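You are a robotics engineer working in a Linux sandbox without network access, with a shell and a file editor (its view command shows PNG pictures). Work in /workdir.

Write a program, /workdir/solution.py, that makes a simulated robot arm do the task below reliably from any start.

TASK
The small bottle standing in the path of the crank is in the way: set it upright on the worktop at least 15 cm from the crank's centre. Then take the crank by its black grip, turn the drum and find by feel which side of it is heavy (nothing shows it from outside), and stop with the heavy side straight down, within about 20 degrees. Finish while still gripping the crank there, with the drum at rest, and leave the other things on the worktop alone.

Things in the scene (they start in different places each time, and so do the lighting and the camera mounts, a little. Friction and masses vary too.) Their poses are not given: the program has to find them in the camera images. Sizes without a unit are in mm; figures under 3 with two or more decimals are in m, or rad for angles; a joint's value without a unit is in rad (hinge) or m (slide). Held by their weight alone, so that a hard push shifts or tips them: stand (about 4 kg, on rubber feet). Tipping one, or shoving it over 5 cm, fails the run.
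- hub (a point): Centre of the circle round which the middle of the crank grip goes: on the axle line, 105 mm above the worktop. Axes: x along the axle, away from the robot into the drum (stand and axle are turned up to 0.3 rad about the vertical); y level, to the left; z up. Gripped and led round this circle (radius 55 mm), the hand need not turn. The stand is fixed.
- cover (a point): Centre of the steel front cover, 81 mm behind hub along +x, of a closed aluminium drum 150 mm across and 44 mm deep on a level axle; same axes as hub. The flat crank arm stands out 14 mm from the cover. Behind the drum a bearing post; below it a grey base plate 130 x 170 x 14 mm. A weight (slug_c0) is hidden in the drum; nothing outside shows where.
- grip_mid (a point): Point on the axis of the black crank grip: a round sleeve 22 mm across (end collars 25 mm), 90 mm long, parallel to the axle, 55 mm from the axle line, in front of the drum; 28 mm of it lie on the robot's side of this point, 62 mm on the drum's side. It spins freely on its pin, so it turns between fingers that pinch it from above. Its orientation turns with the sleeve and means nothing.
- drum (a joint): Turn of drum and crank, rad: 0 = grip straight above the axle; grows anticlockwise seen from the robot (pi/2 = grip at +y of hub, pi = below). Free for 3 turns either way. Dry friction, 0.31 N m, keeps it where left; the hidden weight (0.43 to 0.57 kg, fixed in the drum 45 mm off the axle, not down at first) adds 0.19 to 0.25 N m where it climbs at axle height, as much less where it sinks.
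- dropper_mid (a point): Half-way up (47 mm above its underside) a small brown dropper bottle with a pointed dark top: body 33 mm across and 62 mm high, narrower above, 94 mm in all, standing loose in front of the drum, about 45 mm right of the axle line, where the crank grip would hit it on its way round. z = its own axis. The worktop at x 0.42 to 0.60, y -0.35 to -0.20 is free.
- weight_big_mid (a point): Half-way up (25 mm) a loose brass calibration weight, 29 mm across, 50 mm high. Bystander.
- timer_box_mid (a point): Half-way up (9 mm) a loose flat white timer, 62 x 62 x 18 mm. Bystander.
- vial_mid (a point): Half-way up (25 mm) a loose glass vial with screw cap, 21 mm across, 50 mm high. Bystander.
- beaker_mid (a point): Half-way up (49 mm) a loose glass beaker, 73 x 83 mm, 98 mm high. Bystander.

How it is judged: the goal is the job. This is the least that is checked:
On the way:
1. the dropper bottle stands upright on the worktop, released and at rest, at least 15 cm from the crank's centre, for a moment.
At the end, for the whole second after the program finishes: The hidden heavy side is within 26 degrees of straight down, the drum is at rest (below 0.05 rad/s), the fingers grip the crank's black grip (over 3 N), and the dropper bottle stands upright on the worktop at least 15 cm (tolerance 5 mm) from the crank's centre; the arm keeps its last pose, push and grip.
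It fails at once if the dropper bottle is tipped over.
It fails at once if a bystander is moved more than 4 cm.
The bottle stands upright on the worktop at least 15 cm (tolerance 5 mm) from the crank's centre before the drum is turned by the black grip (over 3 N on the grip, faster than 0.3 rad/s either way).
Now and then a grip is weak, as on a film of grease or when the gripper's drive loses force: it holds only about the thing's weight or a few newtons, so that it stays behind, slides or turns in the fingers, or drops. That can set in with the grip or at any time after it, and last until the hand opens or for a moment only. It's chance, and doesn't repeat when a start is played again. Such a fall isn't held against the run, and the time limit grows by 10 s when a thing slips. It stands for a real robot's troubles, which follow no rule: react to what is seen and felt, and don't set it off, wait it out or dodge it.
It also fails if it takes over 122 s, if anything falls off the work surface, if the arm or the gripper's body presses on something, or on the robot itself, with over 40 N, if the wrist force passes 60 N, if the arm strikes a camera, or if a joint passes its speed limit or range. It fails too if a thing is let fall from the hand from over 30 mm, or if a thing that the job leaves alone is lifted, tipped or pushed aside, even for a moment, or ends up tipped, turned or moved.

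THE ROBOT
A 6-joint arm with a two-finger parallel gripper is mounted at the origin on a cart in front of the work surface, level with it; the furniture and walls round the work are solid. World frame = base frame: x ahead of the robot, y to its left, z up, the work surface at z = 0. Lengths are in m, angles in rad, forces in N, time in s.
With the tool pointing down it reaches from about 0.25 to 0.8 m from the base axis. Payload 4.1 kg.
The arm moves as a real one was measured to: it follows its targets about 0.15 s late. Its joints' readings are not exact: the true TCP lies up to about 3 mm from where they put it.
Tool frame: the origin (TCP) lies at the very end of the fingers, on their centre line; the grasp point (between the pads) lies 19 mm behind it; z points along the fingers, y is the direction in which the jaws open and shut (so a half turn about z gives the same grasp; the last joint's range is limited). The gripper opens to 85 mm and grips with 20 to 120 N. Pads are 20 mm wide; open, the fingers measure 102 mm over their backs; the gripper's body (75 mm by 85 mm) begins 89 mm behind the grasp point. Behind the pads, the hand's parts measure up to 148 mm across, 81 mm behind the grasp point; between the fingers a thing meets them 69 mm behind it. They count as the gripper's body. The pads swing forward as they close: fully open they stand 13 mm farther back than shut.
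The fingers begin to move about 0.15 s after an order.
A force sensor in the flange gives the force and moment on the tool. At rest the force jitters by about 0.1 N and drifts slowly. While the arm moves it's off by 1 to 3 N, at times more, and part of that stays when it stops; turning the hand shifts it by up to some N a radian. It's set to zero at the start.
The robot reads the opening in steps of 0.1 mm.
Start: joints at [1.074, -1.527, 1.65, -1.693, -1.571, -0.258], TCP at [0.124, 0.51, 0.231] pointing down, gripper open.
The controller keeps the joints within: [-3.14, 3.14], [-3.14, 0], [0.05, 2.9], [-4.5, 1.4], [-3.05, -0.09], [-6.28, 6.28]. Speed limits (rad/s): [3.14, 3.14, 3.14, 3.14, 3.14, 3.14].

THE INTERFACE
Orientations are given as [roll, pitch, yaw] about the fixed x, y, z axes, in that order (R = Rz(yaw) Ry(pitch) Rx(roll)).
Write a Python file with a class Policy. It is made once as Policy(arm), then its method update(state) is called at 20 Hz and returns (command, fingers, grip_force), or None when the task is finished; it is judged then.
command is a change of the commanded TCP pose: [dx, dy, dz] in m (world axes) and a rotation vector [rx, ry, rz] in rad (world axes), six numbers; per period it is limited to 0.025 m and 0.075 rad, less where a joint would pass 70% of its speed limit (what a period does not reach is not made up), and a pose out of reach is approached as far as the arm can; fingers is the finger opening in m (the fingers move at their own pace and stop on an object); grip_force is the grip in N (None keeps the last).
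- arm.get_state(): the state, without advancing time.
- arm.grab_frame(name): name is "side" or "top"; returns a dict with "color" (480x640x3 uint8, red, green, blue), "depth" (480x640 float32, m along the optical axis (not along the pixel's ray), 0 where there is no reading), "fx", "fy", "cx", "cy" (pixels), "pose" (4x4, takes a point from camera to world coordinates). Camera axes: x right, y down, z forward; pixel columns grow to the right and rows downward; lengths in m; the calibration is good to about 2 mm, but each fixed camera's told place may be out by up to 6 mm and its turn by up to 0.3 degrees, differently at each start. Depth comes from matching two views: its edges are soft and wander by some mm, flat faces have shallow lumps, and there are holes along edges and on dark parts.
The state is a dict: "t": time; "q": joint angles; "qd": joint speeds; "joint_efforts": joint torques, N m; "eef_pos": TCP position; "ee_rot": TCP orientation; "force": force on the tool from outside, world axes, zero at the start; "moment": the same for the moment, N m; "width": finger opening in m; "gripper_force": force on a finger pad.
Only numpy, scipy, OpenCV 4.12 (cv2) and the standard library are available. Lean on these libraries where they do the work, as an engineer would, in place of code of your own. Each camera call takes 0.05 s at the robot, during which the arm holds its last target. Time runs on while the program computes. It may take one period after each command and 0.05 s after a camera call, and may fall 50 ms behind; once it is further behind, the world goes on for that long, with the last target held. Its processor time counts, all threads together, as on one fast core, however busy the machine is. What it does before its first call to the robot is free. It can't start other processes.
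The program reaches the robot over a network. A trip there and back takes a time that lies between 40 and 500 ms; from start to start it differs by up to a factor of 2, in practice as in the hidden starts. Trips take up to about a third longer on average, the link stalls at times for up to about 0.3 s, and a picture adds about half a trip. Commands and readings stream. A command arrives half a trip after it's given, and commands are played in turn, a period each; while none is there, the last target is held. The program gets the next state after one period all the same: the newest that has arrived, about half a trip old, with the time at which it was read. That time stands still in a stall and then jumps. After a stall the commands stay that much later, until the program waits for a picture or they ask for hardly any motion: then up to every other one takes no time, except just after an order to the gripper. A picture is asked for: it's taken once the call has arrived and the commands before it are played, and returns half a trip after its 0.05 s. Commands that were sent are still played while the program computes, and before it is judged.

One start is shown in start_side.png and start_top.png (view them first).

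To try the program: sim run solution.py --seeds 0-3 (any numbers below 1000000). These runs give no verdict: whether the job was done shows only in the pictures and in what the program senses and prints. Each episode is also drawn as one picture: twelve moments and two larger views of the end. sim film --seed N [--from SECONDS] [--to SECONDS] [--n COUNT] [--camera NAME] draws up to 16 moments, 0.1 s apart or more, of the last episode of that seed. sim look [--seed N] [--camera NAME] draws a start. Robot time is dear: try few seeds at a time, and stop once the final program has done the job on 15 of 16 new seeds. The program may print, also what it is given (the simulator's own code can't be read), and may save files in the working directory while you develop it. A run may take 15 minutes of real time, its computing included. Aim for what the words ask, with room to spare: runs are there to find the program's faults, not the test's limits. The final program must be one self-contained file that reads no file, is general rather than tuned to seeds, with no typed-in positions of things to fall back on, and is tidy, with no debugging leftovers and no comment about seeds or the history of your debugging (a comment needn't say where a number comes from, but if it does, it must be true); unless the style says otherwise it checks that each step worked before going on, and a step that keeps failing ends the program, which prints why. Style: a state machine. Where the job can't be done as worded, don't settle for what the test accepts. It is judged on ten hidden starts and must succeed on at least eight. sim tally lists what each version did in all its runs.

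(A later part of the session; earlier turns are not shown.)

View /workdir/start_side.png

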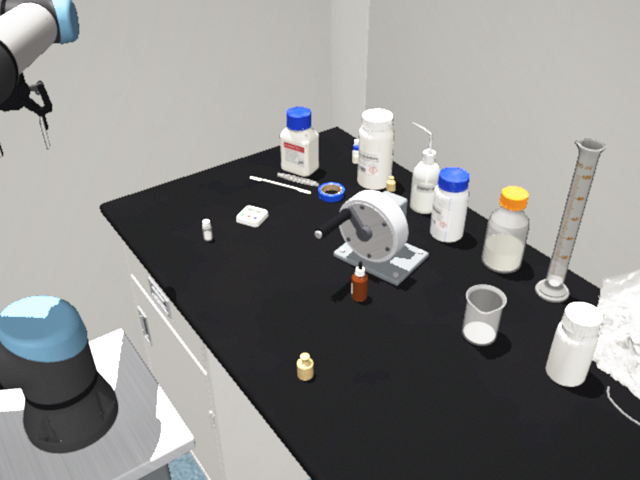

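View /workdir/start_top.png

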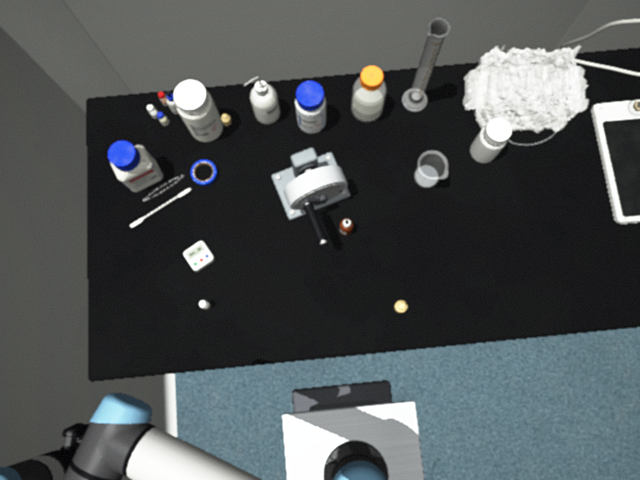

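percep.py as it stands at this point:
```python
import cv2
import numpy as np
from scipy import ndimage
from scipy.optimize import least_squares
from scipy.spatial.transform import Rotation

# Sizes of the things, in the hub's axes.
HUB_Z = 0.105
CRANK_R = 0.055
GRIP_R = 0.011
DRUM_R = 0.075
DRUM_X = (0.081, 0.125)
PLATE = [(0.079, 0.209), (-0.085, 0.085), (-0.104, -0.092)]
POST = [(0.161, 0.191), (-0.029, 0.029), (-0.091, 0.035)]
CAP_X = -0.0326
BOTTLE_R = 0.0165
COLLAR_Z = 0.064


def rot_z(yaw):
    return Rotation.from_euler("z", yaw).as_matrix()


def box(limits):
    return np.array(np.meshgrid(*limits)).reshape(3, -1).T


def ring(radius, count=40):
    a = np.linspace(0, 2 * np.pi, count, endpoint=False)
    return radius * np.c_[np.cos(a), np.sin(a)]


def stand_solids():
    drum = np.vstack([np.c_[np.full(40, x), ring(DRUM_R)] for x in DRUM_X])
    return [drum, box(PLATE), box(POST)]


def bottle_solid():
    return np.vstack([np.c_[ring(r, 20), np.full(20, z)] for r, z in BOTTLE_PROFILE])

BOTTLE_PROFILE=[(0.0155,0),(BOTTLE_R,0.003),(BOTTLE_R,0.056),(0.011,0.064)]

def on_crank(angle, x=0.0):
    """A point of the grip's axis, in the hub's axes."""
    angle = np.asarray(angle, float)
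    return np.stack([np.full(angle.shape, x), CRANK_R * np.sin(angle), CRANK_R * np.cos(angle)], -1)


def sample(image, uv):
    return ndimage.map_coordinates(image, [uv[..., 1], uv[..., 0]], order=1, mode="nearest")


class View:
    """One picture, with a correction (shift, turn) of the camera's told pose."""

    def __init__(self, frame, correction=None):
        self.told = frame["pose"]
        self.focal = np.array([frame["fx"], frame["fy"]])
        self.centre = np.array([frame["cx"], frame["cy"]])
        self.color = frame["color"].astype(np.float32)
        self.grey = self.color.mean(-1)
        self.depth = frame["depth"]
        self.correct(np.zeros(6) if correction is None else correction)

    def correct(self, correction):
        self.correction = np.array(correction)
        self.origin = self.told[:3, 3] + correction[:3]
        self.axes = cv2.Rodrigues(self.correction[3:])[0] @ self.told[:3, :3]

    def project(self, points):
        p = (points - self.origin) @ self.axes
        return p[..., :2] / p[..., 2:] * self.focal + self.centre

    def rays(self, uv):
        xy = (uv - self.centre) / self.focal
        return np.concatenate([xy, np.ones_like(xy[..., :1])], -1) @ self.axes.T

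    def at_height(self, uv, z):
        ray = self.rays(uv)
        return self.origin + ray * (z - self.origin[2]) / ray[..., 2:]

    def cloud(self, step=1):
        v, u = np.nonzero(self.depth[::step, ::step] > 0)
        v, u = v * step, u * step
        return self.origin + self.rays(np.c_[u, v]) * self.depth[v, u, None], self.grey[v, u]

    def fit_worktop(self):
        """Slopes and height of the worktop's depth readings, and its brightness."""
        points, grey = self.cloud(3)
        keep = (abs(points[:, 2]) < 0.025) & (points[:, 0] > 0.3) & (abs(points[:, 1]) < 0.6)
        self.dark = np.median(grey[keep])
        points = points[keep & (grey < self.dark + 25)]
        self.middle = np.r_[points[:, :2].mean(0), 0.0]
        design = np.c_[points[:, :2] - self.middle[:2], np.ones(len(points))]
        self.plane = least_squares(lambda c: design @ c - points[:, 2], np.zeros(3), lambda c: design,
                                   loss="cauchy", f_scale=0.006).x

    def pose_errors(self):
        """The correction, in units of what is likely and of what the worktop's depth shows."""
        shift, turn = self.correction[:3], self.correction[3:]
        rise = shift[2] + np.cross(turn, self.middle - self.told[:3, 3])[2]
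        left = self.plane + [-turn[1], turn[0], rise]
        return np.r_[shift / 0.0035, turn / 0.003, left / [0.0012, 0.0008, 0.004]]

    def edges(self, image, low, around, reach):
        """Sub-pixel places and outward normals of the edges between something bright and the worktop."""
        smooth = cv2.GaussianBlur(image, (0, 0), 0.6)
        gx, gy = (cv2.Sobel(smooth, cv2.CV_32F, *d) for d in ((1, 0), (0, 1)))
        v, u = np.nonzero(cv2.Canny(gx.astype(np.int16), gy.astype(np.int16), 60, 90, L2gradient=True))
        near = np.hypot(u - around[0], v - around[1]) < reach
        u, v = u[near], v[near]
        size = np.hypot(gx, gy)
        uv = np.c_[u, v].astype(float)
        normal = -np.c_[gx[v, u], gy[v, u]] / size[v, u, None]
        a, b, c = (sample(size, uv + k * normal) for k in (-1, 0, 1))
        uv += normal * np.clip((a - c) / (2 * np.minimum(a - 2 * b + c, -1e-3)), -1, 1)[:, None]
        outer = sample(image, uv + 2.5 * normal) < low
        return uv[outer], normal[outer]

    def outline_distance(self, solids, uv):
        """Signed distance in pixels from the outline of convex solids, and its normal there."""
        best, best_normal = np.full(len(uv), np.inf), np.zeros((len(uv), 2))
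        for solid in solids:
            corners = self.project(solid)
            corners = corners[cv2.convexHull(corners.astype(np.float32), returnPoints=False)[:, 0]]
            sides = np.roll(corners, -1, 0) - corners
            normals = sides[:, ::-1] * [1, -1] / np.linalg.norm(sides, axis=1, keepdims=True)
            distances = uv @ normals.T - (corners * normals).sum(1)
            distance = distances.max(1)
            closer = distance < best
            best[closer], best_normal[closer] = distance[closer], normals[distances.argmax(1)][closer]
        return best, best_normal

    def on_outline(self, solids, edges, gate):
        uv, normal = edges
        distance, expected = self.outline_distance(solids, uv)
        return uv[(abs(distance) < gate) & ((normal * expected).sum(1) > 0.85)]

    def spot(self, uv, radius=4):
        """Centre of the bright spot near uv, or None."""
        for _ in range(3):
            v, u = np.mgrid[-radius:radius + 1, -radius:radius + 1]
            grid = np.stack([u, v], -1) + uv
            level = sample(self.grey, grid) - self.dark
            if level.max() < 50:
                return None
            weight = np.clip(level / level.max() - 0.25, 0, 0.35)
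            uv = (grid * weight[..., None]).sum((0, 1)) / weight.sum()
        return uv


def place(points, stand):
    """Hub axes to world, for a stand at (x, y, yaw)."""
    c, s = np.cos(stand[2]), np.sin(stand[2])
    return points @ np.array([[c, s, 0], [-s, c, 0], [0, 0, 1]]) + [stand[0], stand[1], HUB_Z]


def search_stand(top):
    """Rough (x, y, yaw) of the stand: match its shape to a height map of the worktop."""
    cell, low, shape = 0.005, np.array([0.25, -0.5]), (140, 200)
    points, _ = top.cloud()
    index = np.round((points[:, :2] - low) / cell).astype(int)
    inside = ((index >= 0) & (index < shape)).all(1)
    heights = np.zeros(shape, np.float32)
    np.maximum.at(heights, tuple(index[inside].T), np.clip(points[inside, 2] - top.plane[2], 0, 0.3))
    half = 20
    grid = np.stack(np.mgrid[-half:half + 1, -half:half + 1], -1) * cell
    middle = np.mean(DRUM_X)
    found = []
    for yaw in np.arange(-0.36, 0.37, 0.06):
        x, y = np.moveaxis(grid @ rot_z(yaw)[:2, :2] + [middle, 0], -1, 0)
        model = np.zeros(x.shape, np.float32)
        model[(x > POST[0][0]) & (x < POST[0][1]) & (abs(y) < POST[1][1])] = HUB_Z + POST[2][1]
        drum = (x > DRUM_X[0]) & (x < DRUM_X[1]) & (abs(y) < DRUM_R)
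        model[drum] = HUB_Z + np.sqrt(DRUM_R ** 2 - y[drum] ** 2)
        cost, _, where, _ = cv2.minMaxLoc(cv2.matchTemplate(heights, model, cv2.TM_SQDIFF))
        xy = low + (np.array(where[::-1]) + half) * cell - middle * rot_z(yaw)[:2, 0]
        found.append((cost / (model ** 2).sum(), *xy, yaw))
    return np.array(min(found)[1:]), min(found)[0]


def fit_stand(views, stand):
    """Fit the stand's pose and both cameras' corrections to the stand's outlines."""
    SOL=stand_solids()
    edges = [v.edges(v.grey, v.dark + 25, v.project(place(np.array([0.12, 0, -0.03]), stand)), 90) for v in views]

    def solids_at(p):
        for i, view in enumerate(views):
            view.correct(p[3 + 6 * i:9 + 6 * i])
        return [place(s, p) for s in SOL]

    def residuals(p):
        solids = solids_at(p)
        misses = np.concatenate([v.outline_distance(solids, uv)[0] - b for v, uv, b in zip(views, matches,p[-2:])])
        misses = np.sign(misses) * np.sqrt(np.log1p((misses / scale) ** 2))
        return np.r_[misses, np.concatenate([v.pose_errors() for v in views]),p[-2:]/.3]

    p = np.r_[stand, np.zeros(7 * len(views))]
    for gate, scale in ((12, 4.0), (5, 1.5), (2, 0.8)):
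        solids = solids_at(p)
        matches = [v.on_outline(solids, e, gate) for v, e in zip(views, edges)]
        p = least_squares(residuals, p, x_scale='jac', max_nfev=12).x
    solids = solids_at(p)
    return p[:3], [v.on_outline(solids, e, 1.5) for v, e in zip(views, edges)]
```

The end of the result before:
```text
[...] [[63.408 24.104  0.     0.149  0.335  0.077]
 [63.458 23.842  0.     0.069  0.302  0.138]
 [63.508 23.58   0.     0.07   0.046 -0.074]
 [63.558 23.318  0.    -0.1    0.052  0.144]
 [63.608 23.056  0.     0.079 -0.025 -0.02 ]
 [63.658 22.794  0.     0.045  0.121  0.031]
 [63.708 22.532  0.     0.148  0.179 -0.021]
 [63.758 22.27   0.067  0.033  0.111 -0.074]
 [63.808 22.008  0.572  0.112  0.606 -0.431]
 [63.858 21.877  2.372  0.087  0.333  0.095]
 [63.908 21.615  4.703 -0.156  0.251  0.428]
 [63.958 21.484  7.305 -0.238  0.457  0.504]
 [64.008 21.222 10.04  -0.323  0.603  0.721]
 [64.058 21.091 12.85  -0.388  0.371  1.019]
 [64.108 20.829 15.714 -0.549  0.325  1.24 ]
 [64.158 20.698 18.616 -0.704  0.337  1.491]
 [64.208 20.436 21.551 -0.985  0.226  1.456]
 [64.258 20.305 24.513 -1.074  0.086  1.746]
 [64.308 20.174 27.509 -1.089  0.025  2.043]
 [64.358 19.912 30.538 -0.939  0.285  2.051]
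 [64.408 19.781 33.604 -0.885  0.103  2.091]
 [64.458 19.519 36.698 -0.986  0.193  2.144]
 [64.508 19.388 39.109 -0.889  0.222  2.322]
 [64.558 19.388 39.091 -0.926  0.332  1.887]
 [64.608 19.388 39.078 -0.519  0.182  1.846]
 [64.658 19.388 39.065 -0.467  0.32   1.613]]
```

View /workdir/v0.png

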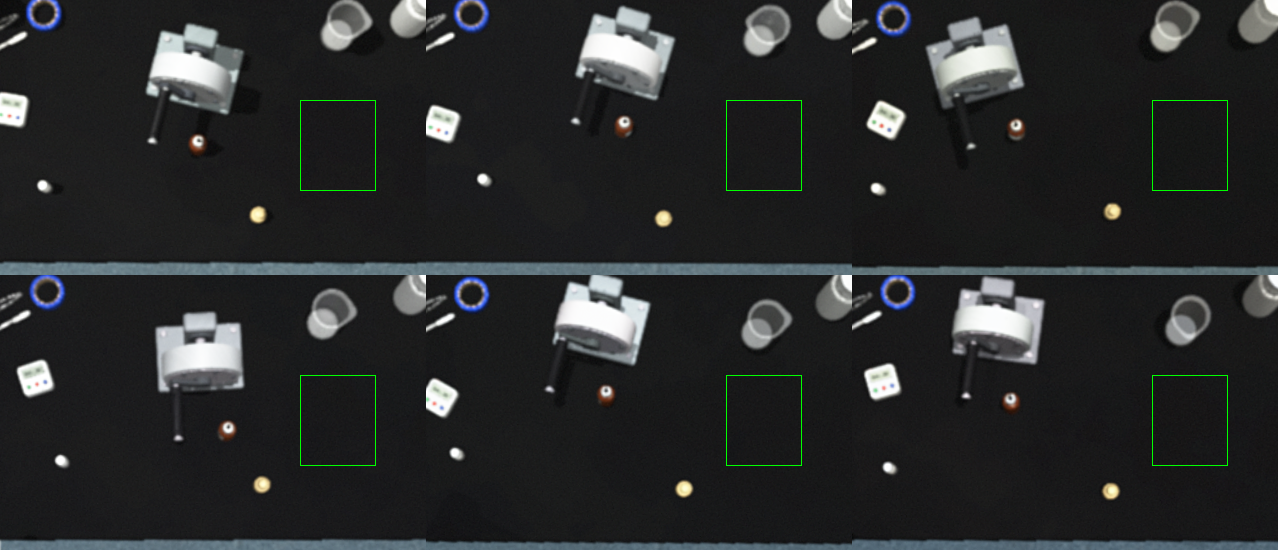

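```bash
cd /workdir; cat > clr.py <<'E'
from percep import *
import itertools
def hand(jaw,lean):
    y=np.array([np.cos(jaw),np.sin(jaw),0]);z=np.array([0,0,-1.])
    return (Rotation.from_rotvec(-y*lean)*Rotation.from_matrix(np.c_[np.cross(y,z),y,z])).as_matrix()
boxes=[((0,0,-.17),(.0375,.0425,.081)),((0,0,-.075),(.02,.074,.035)),((0,0,-.02),(.014,.055,.04))]
def dist(P,g,R):
    L=(P-g)@R;return min(np.linalg.norm(np.maximum(abs(L-c)-h,0),axis=1).min() for c,h in boxes)
yy,zz=np.meshgrid(np.linspace(-.075,.075,31),np.linspace(-.075,.075,31));m=np.hypot(yy,zz)<=.075
drum=np.c_[np.full(m.sum(),.081),yy[m],zz[m]+.105]
print(hand(-.9,.3)[:,2])
for jaw in(-.6,-.75,-.9,-1.05):
  for lean in(.22,.3,.38):
    R=hand(jaw,lean);d1=d2=9
    for th,bx,by in itertools.product((.4,.6,.9,1.2,1.57),(-.015,.01),(-.035,-.05)):
        S=np.array([on_crank(th,x) for x in np.linspace(-.03,.067,30)])+[0,0,.105]
        for up in(0,.02,.05,.1):
            g=np.array([bx,by,.038])-R[:,2]*up
            d1=min(d1,dist(S,g,R)-.0125);d2=min(d2,dist(drum,g,R))
    print(jaw,lean,round(d1*1e3),round(d2*1e3))
E
python3 clr.py
cat > t4.py <<'E'
from percep import *;import pickle,glob
for fn in sorted(glob.glob('data/f*.pkl')):
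    fr=pickle.load(open(fn,'rb'));top=View(fr['top0']);top.fit_worktop()
    cell, low, shape = 0.005, np.array([0.25, -0.5]), (140, 200)
    points, _ = top.cloud();index = np.round((points[:, :2] - low) / cell).astype(int)
    inside = ((index >= 0) & (index < shape)).all(1);heights = np.zeros(shape, np.float32)
    np.maximum.at(heights, tuple(index[inside].T), np.clip(points[inside, 2] - top.plane[2], 0, 0.3))
    half=20;grid = np.stack(np.mgrid[-half:half + 1, -half:half + 1], -1) * cell;middle=np.mean(DRUM_X)
    out=[]
    for grow in(0,1):
      C=[]
      for yaw in np.arange(-0.36, 0.37, 0.06):
        x, y = np.moveaxis(grid @ rot_z(yaw)[:2, :2] + [middle, 0], -1, 0);model = np.zeros(x.shape, np.float32)
        model[(x > POST[0][0]) & (x < POST[0][1]) & (abs(y) < POST[1][1])] = HUB_Z + POST[2][1]
        drum = (x > DRUM_X[0]) & (x < DRUM_X[1]) & (abs(y) < DRUM_R);model[drum] = HUB_Z + np.sqrt(DRUM_R ** 2 - y[drum] ** 2)
        if grow:model=cv2.GaussianBlur(cv2.dilate(model,np.ones((3,3))),(0,0),1.2)
        C.append(cv2.matchTemplate(cv2.GaussianBlur(heights,(0,0),1.2) if grow else heights,model,cv2.TM_SQDIFF)/(model**2).sum())
      C=np.array(C);k,i,j=np.unravel_index(C.argmin(),C.shape);b=C.min();C[:,max(i-10,0):i+11,max(j-10,0):j+11]=9;out.append((round(float(b),2),round(float(C.min()),2),round(-.36+.06*k,2)))
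    print(out)
E
python3 t4.py
```

```text
[-0.23148893 -0.18369831 -0.95533649]
-0.6 0.22 -12 0
-0.6 0.3 -12 0
-0.6 0.38 -12 0
-0.75 0.22 -12 0
-0.75 0.3 -12 0
-0.75 0.38 -12 0
-0.9 0.22 -12 0
-0.9 0.3 -12 0
-0.9 0.38 -12 0
-1.05 0.22 -12 0
-1.05 0.3 -12 0
-1.05 0.38 -12 0
[(0.49, 0.76, np.float64(-0.18)), (0.14, 0.53, np.float64(-0.18))]
[(0.62, 0.75, np.float64(-0.3)), (0.2, 0.64, np.float64(-0.24))]
[(0.5, 0.74, np.float64(0.24)), (0.12, 0.61, np.float64(0.24))]
[(0.42, 0.75, np.float64(0.06)), (0.11, 0.6, np.float64(0.12))]
[(0.5, 0.77, np.float64(-0.24)), (0.13, 0.63, np.float64(-0.24))]
[(0.57, 0.82, np.float64(-0.18)), (0.21, 0.66, np.float64(-0.12))]
```

```bash
cd /workdir; sed -i 's/from_rotvec(-y\*lean)/from_rotvec(y*lean)/' clr.py; python3 clr.py
```

```text
[ 0.23148893  0.18369831 -0.95533649]
-0.6 0.22 10 5
-0.6 0.3 17 6
-0.6 0.38 23 9
-0.75 0.22 6 12
-0.75 0.3 12 16
-0.75 0.38 18 19
-0.9 0.22 -3 23
-0.9 0.3 6 27
-0.9 0.38 14 30
-1.05 0.22 -12 33
-1.05 0.3 -4 37
-1.05 0.38 5 40
```

```bash
cd /workdir; cat > solution.py <<'E'
"""Clear the dropper bottle out of the crank's path, then turn the drum heavy side down.

The program is a state machine. A state is a generator method of Policy: it yields once per
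control period and returns the name of the next state, or raises Trouble, which leads to the
state's entry in Policy.RECOVERY.

    look -> reach_bottle -> grasp_bottle -> lift_bottle -> carry_bottle -> set_down -> withdraw -> look
    look -> reach_crank -> pinch_crank -> sweep (once each way) -> aim -> hold -> done

The heavy side shows in the force along the crank's circle: dry friction is a constant in it,
the hidden weight a sine of the crank's angle.
"""
from collections import Counter

import cv2
import numpy as np
from scipy import ndimage
from scipy.optimize import least_squares
from scipy.spatial.transform import Rotation

PERIOD = 0.05
UP = np.array([0.0, 0.0, 1.0])

# Shapes: the stand in the hub's axes, the bottle as (radius, height) outlines.
HUB_Z = 0.105
CRANK_R = 0.055
GRIP_WIDTH = 0.022
CAP_X = -0.0326                 # bright cap on the free end of the crank grip
DRUM_R = 0.075
DRUM_X = (0.081, 0.125)
PLATE = ((0.079, 0.209), (-0.085, 0.085), (-0.104, -0.092))
POST = ((0.161, 0.191), (-0.029, 0.029), (-0.091, 0.035))
BOTTLE_R = 0.0165
BOTTLE_BODY = ((0.015, 0.0), (BOTTLE_R, 0.003), (BOTTLE_R, 0.048), (0.011, 0.056))
BOTTLE_COLLAR = ((0.0095, 0.056), (0.0095, 0.071))
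FREE_AREA = ((0.42, 0.60), (-0.35, -0.20))

# The hand and its travel.
PAD_DEPTH = 0.019               # grasp point behind the TCP
TRAVEL_Z = 0.25                 # grasp point height that clears the drum
LOOKOUT = np.array([0.35, 0.40, TRAVEL_Z])      # the arm hides nothing from here
BUMP_FORCE = 8.0

# Moving the bottle.
BOTTLE_CLEAR = 0.17             # least distance from the hub
BOTTLE_GRASP_Z = 0.038
BOTTLE_JAW = -0.8               # jaw direction from the axle: between drum and crank grip
BOTTLE_LEAN = 0.35              # the hand leans away from both
BOTTLE_OPENING = 0.065
BOTTLE_FORCE = 25.0
CARRY_GAP = 0.010               # low enough for a slipping bottle to land upright
CARRY_LEG = 0.085

# Turning the crank.
CRANK_OPENING = 0.060
CRANK_FORCE = 45.0
GRIP_GIVE = 5e-5                # m/N, of fingers and stand together
TURN_SPEED = 0.6
FIRST_SPEED = 0.25              # while the circle's centre is still being felt out
TURN_ACCELERATION = 1.0
BIND_FORCE = 12.0               # across the circle
PUSH_FORCE = 16.0               # along the circle
SWEEP_AGREEMENT = np.radians(15)
AIM_TOLERANCE = np.radians(3)
HURRY_TIME = 88.0               # from here on, one sound sweep has to do

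MAX_FAILURES = 4


class Trouble(Exception):
    """A step did not work."""


def wrap(angle):
    return (angle + np.pi) % (2 * np.pi) - np.pi


def heading(angle):
    return np.array([np.cos(angle), np.sin(angle), 0.0])


def rot_z(yaw):
    c, s = np.cos(yaw), np.sin(yaw)
    return np.array([[c, -s, 0], [s, c, 0], [0, 0, 1]])


def hand(jaw, lean=0.0):
    """Tool pointing down, jaws along the heading `jaw`, leaning about that line."""
    y = heading(jaw)
    return Rotation.from_rotvec(lean * y) * Rotation.from_matrix(np.c_[np.cross(y, -UP), y, -UP])


def radial(angle):
    return np.stack([np.zeros_like(angle), np.sin(angle), np.cos(angle)], -1)


def tangent(angle):
    return radial(angle + np.pi / 2)


def place(points, stand):
    """Hub axes to world, for a stand at (x, y, yaw)."""
    return points @ rot_z(stand[2]).T + [stand[0], stand[1], HUB_Z]


def fit_harmonic(angles, values):
    """Coefficients of 1, sin and cos, and the scatter that is left."""
    design = np.c_[np.ones(len(angles)), np.sin(angles), np.cos(angles)]
    coefficients = np.linalg.lstsq(design, values, rcond=None)[0]
    return coefficients, np.std(values - design @ coefficients)


# ---------------------------------------------------------------- seeing

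def ring(radius, count):
    angles = np.linspace(0, 2 * np.pi, count, endpoint=False)
    return radius * np.c_[np.cos(angles), np.sin(angles)]


def box(limits):
    return np.array(np.meshgrid(*limits)).reshape(3, -1).T


def lathe(outline):
    return np.vstack([np.c_[ring(r, 20), np.full(20, z)] for r, z in outline])


STAND_SOLIDS = [np.vstack([np.c_[np.full(40, x), ring(DRUM_R, 40)] for x in DRUM_X]), box(PLATE), box(POST)]
BOTTLE_SOLIDS = [lathe(BOTTLE_BODY), lathe(BOTTLE_COLLAR)]


def sample(image, uv):
    flat = np.reshape(uv, (-1, 2))
    return ndimage.map_coordinates(image, flat.T[::-1], order=1, mode="nearest").reshape(np.shape(uv)[:-1])


def soften(misses, scale):
    """Residuals whose squares are a Cauchy loss."""
    return np.sign(misses) * np.sqrt(np.log1p((misses / scale) ** 2))


class View:
    """One picture, with a correction (shift, turn) of the camera's told pose."""

    def __init__(self, frame):
        self.told = frame["pose"]
        self.focal = np.array([frame["fx"], frame["fy"]])
        self.centre = np.array([frame["cx"], frame["cy"]])
        self.correct(np.zeros(6))
        self.load(frame)
        self.fit_worktop()

    def load(self, frame):
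        """Take over a picture from the same camera, keeping the correction."""
        self.red, green, blue = cv2.split(frame["color"].astype(np.float32))
        self.grey = (self.red + green + blue) / 3
        self.brown = ((self.red - blue > 18) & (self.red > 1.45 * green)).astype(np.float32)
        self.depth = frame["depth"]

    def correct(self, correction):
        self.shift, self.turn = correction[:3].copy(), correction[3:].copy()
        self.origin = self.told[:3, 3] + self.shift
        self.axes = cv2.Rodrigues(self.turn)[0] @ self.told[:3, :3]

    def project(self, points):
        local = (points - self.origin) @ self.axes
        return local[..., :2] / local[..., 2:] * self.focal + self.centre

    def rays(self, uv):
        xy = (uv - self.centre) / self.focal
        return np.concatenate([xy, np.ones_like(xy[..., :1])], -1) @ self.axes.T

    def at_height(self, uv, z):
        rays = self.rays(uv)
        return self.origin + rays * (z - self.origin[2]) / rays[..., 2:]

    def cloud(self, step=1):
        v, u = step * np.array(np.nonzero(self.depth[::step, ::step] > 0))
        return self.origin + self.rays(np.c_[u, v]) * self.depth[v, u, None], self.grey[v, u]

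    def fit_worktop(self):
        """Brightness of the worktop, and the slopes and height that its depth readings show."""
        points, grey = self.cloud(3)
        keep = (abs(points[:, 2]) < 0.025) & (points[:, 0] > 0.3) & (abs(points[:, 1]) < 0.6)
        self.dark = np.median(grey[keep])
        points = points[keep & (grey < self.dark + 25)]
        self.middle = np.r_[points[:, :2].mean(0), 0.0]
        design = np.c_[points[:, :2] - self.middle[:2], np.ones(len(points))]
        self.plane = least_squares(lambda c: design @ c - points[:, 2], np.zeros(3), lambda c: design,
                                   loss="cauchy", f_scale=0.006).x

    def pose_errors(self):
        """The correction and the worktop's remaining tilt and height, each over its likely size."""
        rise = self.shift[2] + np.cross(self.turn, self.middle - self.told[:3, 3])[2]
        remaining = self.plane + [-self.turn[1], self.turn[0], rise]
        return np.r_[self.shift / 0.0035, self.turn / 0.003, remaining / [0.0012, 0.0008, 0.004]]

    def edges(self, image, point, reach):
        """Sub-pixel places and outward normals of edges against the worktop, around a world point."""
        smooth = cv2.GaussianBlur(image, (0, 0), 0.6)
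        gx, gy = cv2.Sobel(smooth, cv2.CV_32F, 1, 0), cv2.Sobel(smooth, cv2.CV_32F, 0, 1)
        v, u = np.nonzero(cv2.Canny(gx.astype(np.int16), gy.astype(np.int16), 35, 60, L2gradient=True))
        near = np.linalg.norm(np.c_[u, v] - self.project(point), axis=1) < reach
        u, v = u[near], v[near]
        size = np.hypot(gx, gy)
        uv = np.c_[u, v].astype(float)
        normals = -np.c_[gx[v, u], gy[v, u]] / size[v, u, None]
        a, b, c = (sample(size, uv + k * normals) for k in (-1, 0, 1))
        uv += normals * np.clip((a - c) / (2 * np.minimum(a - 2 * b + c, -1e-3)), -1, 1)[:, None]
        outer = sample(image, uv + 2.5 * normals) < self.dark + 25
        return uv[outer], normals[outer]

    def outline_distance(self, solids, uv):
        """Signed distance in pixels from the joint outline of convex solids, and its normal there."""
        best, best_normals = np.full(len(uv), np.inf), np.zeros((len(uv), 2))
        for solid in solids:
            corners = self.project(solid)
            corners = corners[cv2.convexHull(corners.astype(np.float32), returnPoints=False)[:, 0]]
            sides = np.roll(corners, -1, 0) - corners
            normals = sides[:, ::-1] * [1, -1] / np.linalg.norm(sides, axis=1, keepdims=True)
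            distances = uv @ normals.T - (corners * normals).sum(1)
            distance = distances.max(1)
            closer = distance < best
            best[closer], best_normals[closer] = distance[closer], normals[distances.argmax(1)][closer]
        return best, best_normals

    def on_outline(self, solids, edges, gate):
        uv, normals = edges
        distance, expected = self.outline_distance(solids, uv)
        return uv[(abs(distance) < gate) & ((normals * expected).sum(1) > 0.85)]

    def spot_contrast(self, points):
        """How much brighter the picture is at world points than all round them."""
        uv = self.project(points)[..., None, :]
        return sample(self.grey, uv + ring(1.2, 6)).mean(-1) - sample(self.grey, uv + ring(5.5, 12)).mean(-1)


def fit_outlines(views, edges, solids_at, start, priors, stages):
    """Fit parameters so that the solids' outlines lie on the edges; count the edge points that do."""
    def residuals(p):
        solids, offsets = solids_at(p[:len(start)]), p[len(start):]
        misses = [view.outline_distance(solids, uv)[0] - b for view, uv, b in zip(views, matches, offsets)]
        return np.r_[soften(np.concatenate(misses), scale), offsets / 0.3, priors(p[:len(start)])]

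    def match(gate):
        solids = solids_at(p[:len(start)])
        return [view.on_outline(solids, found, gate) for view, found in zip(views, edges)]

    p = np.r_[start, np.zeros(len(views))]      # with an edge offset per camera, for the blur
    for gate, scale in stages:
        matches = match(gate)
        p = least_squares(residuals, p, x_scale="jac", max_nfev=12).x
    return p[:len(start)], [len(uv) for uv in match(1.5)]


def search_stand(top):
    """Rough (x, y, yaw) of the stand: match drum and post to a height map of the worktop."""
    cell, corner, shape, half = 0.005, np.array([0.25, -0.5]), (140, 200), 20
    points, _ = top.cloud()
    index = np.round((points[:, :2] - corner) / cell).astype(int)
    inside = ((index >= 0) & (index < shape)).all(1)
    heights = np.zeros(shape, np.float32)
    np.maximum.at(heights, tuple(index[inside].T), np.clip(points[inside, 2] - top.plane[2], 0, 0.3))
    heights = cv2.GaussianBlur(heights, (0, 0), 1.2)
    grid = np.stack(np.mgrid[-half:half + 1, -half:half + 1], -1) * cell
    middle = np.mean(DRUM_X)
    found = []
    for yaw in np.linspace(-0.36, 0.36, 13):
        x, y = np.moveaxis(grid @ rot_z(yaw)[:2, :2] + [middle, 0], -1, 0)
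        model = np.zeros(x.shape, np.float32)
        model[(x > POST[0][0]) & (x < POST[0][1]) & (abs(y) < POST[1][1])] = HUB_Z + POST[2][1]
        drum = (x > DRUM_X[0]) & (x < DRUM_X[1]) & (abs(y) < DRUM_R)
        model[drum] = HUB_Z + np.sqrt(DRUM_R ** 2 - y[drum] ** 2)
        model = cv2.GaussianBlur(cv2.dilate(model, np.ones((3, 3))), (0, 0), 1.2)
        cost, _, where, _ = cv2.minMaxLoc(cv2.matchTemplate(heights, model, cv2.TM_SQDIFF))
        xy = corner + (np.array(where[::-1]) + half) * cell - middle * heading(yaw)[:2]
        found.append((cost / (model ** 2).sum(), *xy, yaw))
    return np.array(min(found)[1:])


def find_stand(side, top):
    """The stand's (x, y, yaw). Corrects both cameras so that they agree on it and on the worktop."""
    def solids_at(p):
        side.correct(p[3:9])
        top.correct(p[9:])
        return [place(solid, p) for solid in STAND_SOLIDS]

    rough = search_stand(top)
    middle = place(np.array([0.13, 0, -0.04]), rough)
    edges = [view.edges(view.grey, middle, 90) for view in (side, top)]
    p, counts = fit_outlines((side, top), edges, solids_at, np.r_[rough, np.zeros(12)],
                             lambda _: np.r_[side.pose_errors(), top.pose_errors()],
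                             ((12, 4.0), (5, 1.5), (2, 0.8)))
    if counts[0] < 100 or counts[1] < 140:
        raise Trouble("the stand's outline is not found")
    return p[:3]


def cap_point(stand, angle):
    return place(CRANK_R * radial(angle) + [CAP_X, 0, 0], stand)


def find_crank(views, stand):
    """The crank's angle, from the bright cap on its grip."""
    angles = np.arange(-np.pi, np.pi, 0.01)
    side, top = (np.maximum(view.spot_contrast(cap_point(stand, angles)), 0) for view in views)
    best = np.argmax(top * (side + 30))
    if top[best] < 25:
        raise Trouble("the crank grip is not found")
    return angles[best]


def find_bottle(side, top):
    """Where the dropper bottle stands: the brown patch on which its upright shape fits best."""
    count, _, stats, centres = cv2.connectedComponentsWithStats(
        cv2.morphologyEx(top.brown.astype(np.uint8), cv2.MORPH_CLOSE, np.ones((9, 9))))
    found = []
    for i in range(1, count):
        start = top.at_height(centres[i], 0.045)
        body = start + np.outer(np.linspace(-0.045, 0.005, 12), UP)
        if not 30 < stats[i, cv2.CC_STAT_AREA] < 500 or sample(side.brown, side.project(body)).mean() < 0.2:
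            continue
        edges = [view.edges(view.red, start, 35) for view in (side, top)]
        xy, counts = fit_outlines((side, top), edges, lambda p: [s + [*p, 0] for s in BOTTLE_SOLIDS],
                                  start[:2], lambda p: (p - start[:2]) / 0.01, ((5, 2.0), (2, 0.8)))
        collar = np.r_[xy, BOTTLE_COLLAR[0][1] + 0.005]
        if counts[0] >= 35 and counts[1] >= 15 and sample(side.grey, side.project(collar)) > side.dark + 60:
            found.append((sum(counts), *xy))
    if not found:
        raise Trouble("no upright dropper bottle is seen")
    return np.r_[max(found)[1:], 0.0]


def bottle_height(side, position):
    """Height above the worktop of the underside of a bottle at a known (x, y)."""
    towards = (side.origin - position) * [1, 1, 0]
    facing = np.arctan2(towards[1], towards[0])
    rim = position * [1, 1, 0] + [BOTTLE_R * heading(facing + a) for a in np.linspace(-0.4, 0.4, 5)]
    heights = np.arange(-0.012, 0.025, 0.0005)
    brown = sample(side.brown, side.project(rim + heights[:, None, None] * UP)).mean(1) > 0.4
    if not brown.any():
        raise Trouble("the bottle is not seen in the hand")
    return heights[brown.argmax()]


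def choose_spot(top, stand, bottle):
    """The place in the free area to which the way is clearest of other things."""
    v, u = np.nonzero(top.grey > top.dark + 35)
    things = top.at_height(np.c_[u, v], 0.02)[:, :2]
    things = things[(np.linalg.norm(things - bottle[:2], axis=1) > 0.04)
                    & (np.linalg.norm(things - place(np.array([0.1, 0, 0]), stand)[:2], axis=1) > 0.15)]

    def merit(spot):
        way = spot - bottle[:2]
        along = np.clip((things - bottle[:2]) @ way / (way @ way), 0, 1)
        room = np.linalg.norm(things - bottle[:2] - along[:, None] * way, axis=1).min()
        return min(room, 0.08) + min(np.linalg.norm(spot - stand[:2]), 0.22) - 0.1 * np.linalg.norm(way)

    xs, ys = (np.linspace(low + 0.04, high - 0.04, 4) for low, high in FREE_AREA)
    return np.r_[max((np.array([x, y]) for x in xs for y in ys), key=merit), 0.0]


# ---------------------------------------------------------------- feeling

class Circle:
    """Kalman filter for the centre of the gripped crank's circle, in the hub's axes.

    It works on measured positions, so the link's delay is not inside a force loop.
    """

    def __init__(self, centre, angle):
        self.centre = centre.copy()
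        self.angle = angle
        self.covariance = np.diag([0.0, 1.0, 1.0]) * 0.002 ** 2

    def update(self, position, force):
        """Take a reading; return how far off the circle it was."""
        arm = position + GRIP_GIVE * force - self.centre
        self.angle += wrap(np.arctan2(arm[1], arm[2]) - self.angle)
        outward = radial(self.angle)
        miss = arm @ outward - CRANK_R
        self.covariance += np.diag([0.0, 1.0, 1.0]) * 0.00005 ** 2
        gain = self.covariance @ outward / (outward @ self.covariance @ outward + 0.0004 ** 2)
        self.centre += gain * miss + [0.1 * arm[0], 0, 0]
        self.covariance -= np.outer(gain, outward @ self.covariance)
        return miss


def heavy_down_angle(readings):
    """Crank angle with the weight at the bottom, from (angle, force along the circle) over a turn."""
    (friction, sine, cosine), scatter = fit_harmonic(*np.transpose(readings))
    weight = np.hypot(sine, cosine)
    if scatter > 1.0 or not 2.0 < weight < 7.0 or not 3.0 < abs(friction) < 11.0:
        raise Trouble(f"the turn did not feel like the drum (weight {weight:.1f} N, "
                      f"friction {abs(friction):.1f} N, scatter {scatter:.1f} N)")
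    return np.arctan2(cosine, -sine)


# ---------------------------------------------------------------- acting

class Policy:
    RECOVERY = {
        "look": "look",
        "reach_bottle": "withdraw",
        "grasp_bottle": "withdraw",
        "lift_bottle": "set_down",
        "carry_bottle": "set_down",
        "set_down": "withdraw",
        "withdraw": "withdraw",
        "reach_crank": "withdraw",
        "pinch_crank": "withdraw",
        "sweep": "withdraw",
        "aim": "withdraw",
        "hold": "withdraw",
    }

    def __init__(self, arm):
        self.arm = arm
        self.now = None             # newest readings
        self.tcp = None             # commanded pose
        self.rotation = None
        self.fingers = 0.085
        self.grip_force = BOTTLE_FORCE
        self.angle = 0.0            # commanded crank angle, whole turns included
        self.estimates = []         # heavy-down angle of each sound sweep
        self.failures = Counter()
        self.enter("look")

    def enter(self, state):
        self.state = state
        self.steps = None if state in ("done", "failed") else getattr(self, state)()

    def update(self, state):
        self.fresh = self.now is None or state["t"] > self.now["t"]
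        self.now = state
        if self.tcp is None:
            self.tcp = np.array(state["eef_pos"])
            self.rotation = Rotation.from_euler("xyz", state["ee_rot"])
        tcp, rotation = self.tcp, self.rotation
        while self.steps is not None:
            try:
                next(self.steps)
                command = np.r_[self.tcp - tcp, (self.rotation * rotation.inv()).as_rotvec()]
                return command, self.fingers, self.grip_force
            except StopIteration as finished:
                self.enter(finished.value)
            except Trouble as trouble:
                self.recover(trouble)
        return None

    def recover(self, trouble):
        self.failures[self.state] += 1
        if self.failures[self.state] < MAX_FAILURES:
            print(f"{self.now['t']:.1f} s, {self.state}: {trouble}; trying again")
            self.enter(self.RECOVERY[self.state])
        else:
            print(f"Giving up: {self.state} failed {MAX_FAILURES} times, last because {trouble}")
            self.enter("failed")

    # States: the scene

    def look(self):
        """Find everything, and choose between the bottle and the crank."""
        yield
        self.side, top = (View(self.arm.grab_frame(name)) for name in ("side", "top"))
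        self.stand = find_stand(self.side, top)
        self.angle += wrap(find_crank((self.side, top), self.stand) - self.angle)
        self.bottle = find_bottle(self.side, top)
        if np.linalg.norm(self.bottle[:2] - self.stand[:2]) > BOTTLE_CLEAR:
            return "reach_crank"
        self.spot = choose_spot(top, self.stand, self.bottle)
        return "reach_bottle"

    def withdraw(self):
        """Let go, back out along the fingers and leave the cameras a free view."""
        yield from self.open_fingers(0.070)
        back = -self.rotation.apply(UP)
        rise = max(TRAVEL_Z - self.grasp_point()[2], 0.0)
        yield from self.move(self.grasp_point() + back * rise / back[2], speed=0.25)
        yield from self.move(LOOKOUT, hand(self.stand[2] - np.pi / 2), speed=0.42)
        return "look"

    # States: the bottle

    def reach_bottle(self):
        self.jaw = self.stand[2] + BOTTLE_JAW
        self.fingers, self.grip_force = BOTTLE_OPENING, BOTTLE_FORCE
        rotation = hand(self.jaw, BOTTLE_LEAN)
        back = -rotation.apply(UP)
        grasp = self.bottle + BOTTLE_GRASP_Z * UP
        yield from self.move(grasp + back * (TRAVEL_Z - BOTTLE_GRASP_Z) / back[2], rotation, speed=0.42)
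        yield from self.move(grasp + 0.09 * back, speed=0.25)
        yield from self.arrive()
        yield from self.move(grasp, speed=0.08, check=self.bump_check())
        yield from self.arrive()
        return "grasp_bottle"

    def grasp_bottle(self):
        """Close gently, so that a pad that touches first does not knock the bottle."""
        while self.fingers > 2 * BOTTLE_R - 0.004:
            self.fingers -= 0.03 * PERIOD
            yield
        self.fingers = 0.0
        yield from self.wait_for(lambda: self.now["gripper_force"] > 0.7 * BOTTLE_FORCE, 1.5,
                                 "the fingers get no firm hold of the bottle")
        yield from self.pause(0.2)
        self.check_bottle_held()
        self.standing_height = self.see_bottle_height()
        return "lift_bottle"

    def lift_bottle(self):
        yield from self.move(self.grasp_point() + CARRY_GAP * UP, check=self.check_bottle_held)
        yield from self.arrive()
        self.check_bottle_aloft()
        return "carry_bottle"

    def carry_bottle(self):
        """One leg, on an arc along the jaws' line: there the pads keep even a slipping bottle upright."""
        start, jaw = self.grasp_point(), self.jaw
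        way = (self.spot - start)[:2]
        length = min(np.linalg.norm(way), CARRY_LEG)
        bend = np.clip(1.2 * wrap(np.arctan2(way[1], way[0]) - jaw), -1.0, 1.0)
        for share in self.ramp(max(length / 0.09, abs(bend) / 0.9)):
            self.jaw = jaw + bend * share
            chord = length * share * np.sinc(bend * share / (2 * np.pi))
            self.command(start + chord * heading((jaw + self.jaw) / 2), hand(self.jaw, BOTTLE_LEAN))
            yield
            self.check_bottle_held()
        yield from self.arrive()
        self.check_bottle_aloft()
        return "set_down" if self.at_spot() else "carry_bottle"

    def set_down(self):
        """Lower until the worktop is felt, and let go. Short of the spot, take a new hold."""
        yield from self.arrive()
        unloaded = yield from self.mean_force()
        while self.now["force"][2] - unloaded[2] < 4.0:
            if self.grasp_point()[2] > BOTTLE_GRASP_Z - 0.002:
                self.tcp = self.tcp - 0.004 * PERIOD * UP
            elif self.tcp_error() < 0.0003:
                break
            yield
        self.tcp = np.r_[self.tcp[:2], self.now["eef_pos"][2]]
        yield from self.pause(0.3)
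        between_pads = abs(self.now["width"] - 2 * BOTTLE_R) < 0.004
        yield from self.open_fingers(BOTTLE_OPENING)
        if self.at_spot() or not between_pads:
            return "withdraw"
        yield from self.move(np.r_[self.grasp_point()[:2], BOTTLE_GRASP_Z])
        yield from self.arrive()
        return "grasp_bottle"

    def at_spot(self):
        return np.linalg.norm((self.spot - self.grasp_point())[:2]) < 0.025

    def see_bottle_height(self):
        self.side.load(self.arm.grab_frame("side"))
        return bottle_height(self.side, self.grasp_point())

    def check_bottle_held(self):
        if abs(self.now["width"] - 2 * BOTTLE_R) > 0.004:
            raise Trouble("the bottle is not between the pads")
        if self.now["gripper_force"] < 0.4 * BOTTLE_FORCE:
            raise Trouble("the hold on the bottle has gone weak")

    def check_bottle_aloft(self):
        if self.see_bottle_height() - self.standing_height < 0.35 * CARRY_GAP:
            raise Trouble("the bottle has slid down in the fingers")

    # States: the crank

    def reach_crank(self):
        """Zero the force sensor above the crank grip, then put the open fingers round the grip."""
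        self.fingers, self.grip_force = CRANK_OPENING, CRANK_FORCE
        grasp = place(CRANK_R * radial(self.angle), self.stand)
        yield from self.move(np.r_[grasp[:2], TRAVEL_Z], hand(self.stand[2] - np.pi / 2), speed=0.42)
        yield from self.zero_force()
        yield from self.move(grasp + 0.045 * UP, speed=0.25)
        yield from self.move(grasp, speed=0.06, check=self.bump_check())
        self.fingers = GRIP_WIDTH + 0.018
        yield from self.arrive()
        return "pinch_crank"

    def zero_force(self):
        """The sensor's error trails the arm's motion: its mean over a small loop in the air is the zero."""
        axes, radius, turns = rot_z(self.stand[2]), 0.012, 1.5
        centre = self.grasp_point() - radius * UP
        angles, forces = [], []
        for share in np.linspace(0, 1, 70):
            self.command(centre + radius * axes @ radial(2 * np.pi * turns * share))
            yield
            if share > 1 - 1 / turns:
                arm = self.measured_point() - place_inverse(centre, self.stand)
                angles.append(np.arctan2(arm[1], arm[2]))
                forces.append(self.now["force"])
        self.force_zero = fit_harmonic(angles, np.array(forces))[0][0]

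    def pinch_crank(self):
        """Close slowly until a pad touches, centre the hand on the grip, and close fully."""
        across = heading(self.stand[2] + np.pi / 2)
        yield from self.pause(0.2)
        unloaded = yield from self.mean_force()
        push = 0.0
        while abs(push) < 0.8 and self.now["gripper_force"] < 3.0:
            if self.now["width"] < GRIP_WIDTH - 0.005:
                raise Trouble("the crank grip is not between the pads")
            self.fingers = max(self.fingers - 0.007 * PERIOD, 0.0)
            yield
            push = (push + (self.now["force"] - unloaded) @ across) / 2
        shift = np.sign(push) * max(self.now["width"] - GRIP_WIDTH, 0.0) / 2
        self.fingers = self.now["width"]
        yield from self.move(self.grasp_point() + shift * across)
        while self.fingers > GRIP_WIDTH - 0.005:
            self.fingers -= 0.01 * PERIOD
            yield
        self.fingers = 0.0
        yield from self.wait_for(lambda: self.now["gripper_force"] > 0.8 * CRANK_FORCE, 1.5,
                                 "the fingers get no firm hold of the crank grip")
        yield from self.pause(0.3)
        self.held_width = self.now["width"]
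        if abs(self.held_width - GRIP_WIDTH) > 0.005:
            raise Trouble("the crank grip is not between the pads")
        self.centre = place_inverse(self.grasp_point(), self.stand) - CRANK_R * radial(self.angle)
        self.circle = Circle(self.centre, self.angle)
        self.travelled = 0.0
        return "sweep" if self.heavy_down() is None else "aim"

    def sweep(self):
        """A whole turn, towards the middle of the drum's range, feeling for the weight."""
        start, run_up = self.angle, 0.25
        readings = yield from self.turn_to(start - np.copysign(2 * np.pi + run_up + 0.1, start))
        self.check_crank_seen()
        down = heavy_down_angle([r for r in readings if run_up < abs(r[0] - start) < run_up + 2 * np.pi])
        print(f"{self.now['t']:.1f} s, sweep: heavy side down at crank angle {np.degrees(down):.0f} deg")
        self.estimates.append(down)
        if self.heavy_down() is not None:
            return "aim"
        if len(self.estimates) > 1:
            raise Trouble("the sweeps disagree")
        return "sweep"

    def heavy_down(self):
        """The crank angle to stop at, or None while it is not sure enough."""
        for earlier in self.estimates[-2::-1]:
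            difference = wrap(earlier - self.estimates[-1])
            if abs(difference) < SWEEP_AGREEMENT:
                return self.estimates[-1] + difference / 2
        return self.estimates[-1] if self.estimates and self.now["t"] > HURRY_TIME else None

    def aim(self):
        for _ in range(3):
            error = wrap(self.heavy_down() - self.circle.angle)
            if abs(error) < AIM_TOLERANCE:
                return "hold"
            yield from self.turn_to(self.angle + error)
        raise Trouble("the crank does not reach its angle")

    def hold(self):
        """Take the push off the crank; make sure that it is in place, at rest and firmly held."""
        yield from self.turn_to(self.circle.angle)
        self.check_crank_seen()
        yield from self.pause(0.1)
        angles = []
        for _ in range(10):
            yield
            self.feel_crank()
            angles.append(self.circle.angle)
        if np.ptp(angles) > 0.01 or abs(wrap(angles[-1] - self.heavy_down())) > 2 * AIM_TOLERANCE:
            raise Trouble("the drum does not rest at its angle")
        print(f"Done: holding the crank at {np.degrees(wrap(angles[-1])):.0f} deg, heavy side down")
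        return "done"

    def turn_to(self, goal):
        """Lead the crank round to an angle; return the (angle, force along the circle) readings."""
        readings, speed, waited = [], 0.0, 0.0
        while waited < 0.3 or (abs(self.circle.angle - goal) > 0.04 and waited < 2.0):
            left = abs(goal - self.angle)
            limit = np.interp(self.travelled, (0.3, 0.7), (FIRST_SPEED, TURN_SPEED))
            speed = min(speed + TURN_ACCELERATION * PERIOD, limit, np.sqrt(2 * TURN_ACCELERATION * left))
            step = min(speed * PERIOD, left)
            self.angle += np.copysign(step, goal - self.angle)
            self.travelled += step
            waited += PERIOD * (left < 1e-6)
            self.centre += 0.3 * (self.circle.centre - self.centre)
            self.command(place(self.centre + CRANK_R * radial(self.angle), self.stand))
            yield
            if self.fresh:
                readings.append(self.feel_crank())
        return readings

    def feel_crank(self):
        """Track the circle, and watch for a grip that weakens, slips or binds."""
        force = (self.now["force"] - self.force_zero) @ rot_z(self.stand[2])
        self.circle.update(self.measured_point(), force)
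        angle = self.circle.angle
        if self.now["gripper_force"] < 0.5 * CRANK_FORCE or abs(self.now["width"] - self.held_width) > 0.0015:
            raise Trouble("the hold on the crank grip has gone weak")
        if max(abs(force @ radial(angle)), abs(force[0])) > BIND_FORCE or abs(force @ tangent(angle)) > PUSH_FORCE:
            raise Trouble("the crank binds or slips in the fingers")
        return angle, force @ tangent(angle)

    def check_crank_seen(self):
        """The grip's cap must be where the hand believes the crank to be."""
        self.side.load(self.arm.grab_frame("side"))
        uv = self.side.project(cap_point(self.stand, self.circle.angle))
        if sample(self.side.grey, uv + ring(1.2, 6)).mean() < self.side.dark + 25:
            raise Trouble("the crank has slipped in the fingers")

    # Motions

    def grasp_point(self):
        return self.tcp - PAD_DEPTH * self.rotation.apply(UP)

    def measured_point(self):
        """Where the joints put the grasp point, in the hub's axes."""
        return place_inverse(self.now["eef_pos"] - PAD_DEPTH * self.rotation.apply(UP), self.stand)

    def tcp_error(self):
        return np.linalg.norm(self.now["eef_pos"] - self.tcp)

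    def command(self, point, rotation=None):
        """Set the target of the grasp point."""
        if rotation is not None:
            self.rotation = rotation
        self.tcp = point + PAD_DEPTH * self.rotation.apply(UP)

    @staticmethod
    def ramp(duration):
        """Shares 0..1, one per period, of a smooth move that takes `duration` at its top speed."""
        count = int(np.ceil(max(duration * np.pi / 2, 0.5) / PERIOD))
        return 0.5 - 0.5 * np.cos(np.pi * np.arange(1, count + 1) / count)

    def move(self, point, rotation=None, speed=0.05, check=None):
        start, start_rotation = self.grasp_point(), self.rotation
        turn = np.zeros(3) if rotation is None else (rotation * start_rotation.inv()).as_rotvec()
        for share in self.ramp(max(np.linalg.norm(point - start) / speed, np.linalg.norm(turn) / 1.0)):
            self.command(start + share * (point - start), Rotation.from_rotvec(share * turn) * start_rotation)
            yield
            if check:
                check()

    def bump_check(self):
        before = np.array(self.now["force"])

        def check():
            if np.linalg.norm(self.now["force"] - before) > BUMP_FORCE:
                raise Trouble("the hand has touched something")
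        return check

    def arrive(self):
        yield from self.wait_for(lambda: self.tcp_error() < 0.001, 2.5, "the arm does not reach its target")

    def open_fingers(self, width):
        self.fingers = width
        yield from self.wait_for(lambda: self.now["width"] > width - 0.005, 2.5, "the fingers do not open")

    def wait_for(self, condition, timeout, complaint):
        for _ in range(round(timeout / PERIOD)):
            if condition():
                return
            yield
        raise Trouble(complaint)

    def pause(self, duration):
        for _ in range(round(duration / PERIOD)):
            yield

    def mean_force(self):
        forces = []
        for _ in range(6):
            yield
            forces.append(self.now["force"])
        return np.mean(forces, axis=0)
E
python3 - <<'E'
s=open('/workdir/solution.py').read()
s=s.replace("place_inverse","in_hub_axes").replace('''def fit_harmonic(''','''def in_hub_axes(point, stand):
    return (point - [stand[0], stand[1], HUB_Z]) @ rot_z(stand[2])


def fit_harmonic(''')
open('/workdir/solution.py','w').write(s)
E
cat > t5.py <<'E'
import solution as S,pickle,glob,time
from solution import *
np.set_printoptions(precision=4,suppress=True,linewidth=200)
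f0=S.fit_outlines
def fo(*a):
    r=f0(*a);print('     counts',r[1],end='');return r
S.fit_outlines=fo
for fn in sorted(glob.glob('data/f*.pkl')):
  fr=pickle.load(open(fn,'rb'))
  for k in '01':
    t=time.time();V=[View(fr['side'+k]),View(fr['top'+k])];s=find_stand(*V);a=find_crank(V,s);b=find_bottle(*V);sp=choose_spot(V[1],s,b)
    print(s,round(a,2),[round(float(v.spot_contrast(cap_point(s,a)))) for v in V],in_hub_axes(b,s)[:2],sp,round(bottle_height(V[0],b),4),round(time.time()-t,2))
log,pics,info=pickle.load(open('data/exp_5514.pkl','rb'))
V=[View(pics['start'][n]) for n in('side','top')];s=find_stand(*V);b=find_bottle(*V);print(b,info['b'])
for k,p in(('around',b),('lifted',b),('carried',np.array([.52,-.26,0]))):
    V[0].load(pics[k]['side']);print(k,bottle_height(V[0],p))
E
python3 t5.py
```

```text
     counts [352, 219]     counts [89, 22][ 0.5136  0.0442 -0.2467] 0.76 [175, 181] [ 0.0008 -0.0422] [ 0.4933 -0.24    0.    ] 0.0 0.46
     counts [350, 218]     counts [90, 24][ 0.5134  0.0441 -0.2469] 0.76 [175, 180] [ 0.0008 -0.0422] [ 0.4933 -0.24    0.    ] 0.0 0.45
     counts [348, 224]     counts [79, 47][ 0.5515  0.0436 -0.2946] 0.98 [175, 176] [ 0.0045 -0.039 ] [ 0.56 -0.24  0.  ] 0.0 0.45
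     counts [345, 223]     counts [79, 45][ 0.5498  0.0428 -0.2942] 0.98 [175, 173] [ 0.0046 -0.0389] [ 0.5267 -0.24    0.    ] 0.0 0.45
     counts [302, 225]     counts [81, 46][0.5357 0.11   0.2702] 0.93 [37, 140] [-0.0047 -0.0463] [ 0.56 -0.24  0.  ] -0.0005 0.4
     counts [300, 226]     counts [80, 46][0.537  0.1107 0.2711] 0.94 [38, 141] [-0.0049 -0.0462] [ 0.56 -0.24  0.  ] -0.0005 0.38
     counts [294, 224]     counts [98, 37][0.4944 0.     0.0493] 1.11 [144, 165] [-0.009  -0.0454] [ 0.4933 -0.24    0.    ] -0.0005 0.42
     counts [290, 224]     counts [96, 37][ 0.4956 -0.0002  0.0504] 1.11 [145, 163] [-0.0092 -0.0453] [ 0.4933 -0.24    0.    ] -0.0005 0.44
     counts [262, 220]     counts [85, 31][ 0.5733  0.0849 -0.251 ] 1.28 [155, 161] [ 0.0008 -0.0472] [ 0.56 -0.24  0.  ] -0.001 0.42
     counts [262, 221]     counts [86, 30][ 0.5727  0.0847 -0.2503] 1.28 [157, 160] [ 0.0008 -0.0472] [ 0.56 -0.24  0.  ] -0.001 0.39
     counts [213, 212]     counts [82, 25][ 0.5581  0.127  -0.1289] 0.55 [145, 182] [-0.0112 -0.0479] [ 0.5267 -0.24    0.    ] -0.0005 0.43
     counts [214, 212]     counts [82, 25][ 0.5581  0.1272 -0.129 ] 0.55 [145, 182] [-0.0112 -0.0479] [ 0.5267 -0.24    0.    ] -0.0005 0.48
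     counts [348, 224]     counts [79, 47][0.5444 0.005  0.    ] [0.5448 0.0061 0.068 ]
around 1.0408340855860843e-17
lifted 0.007000000000000017
carried 0.007000000000000017
```

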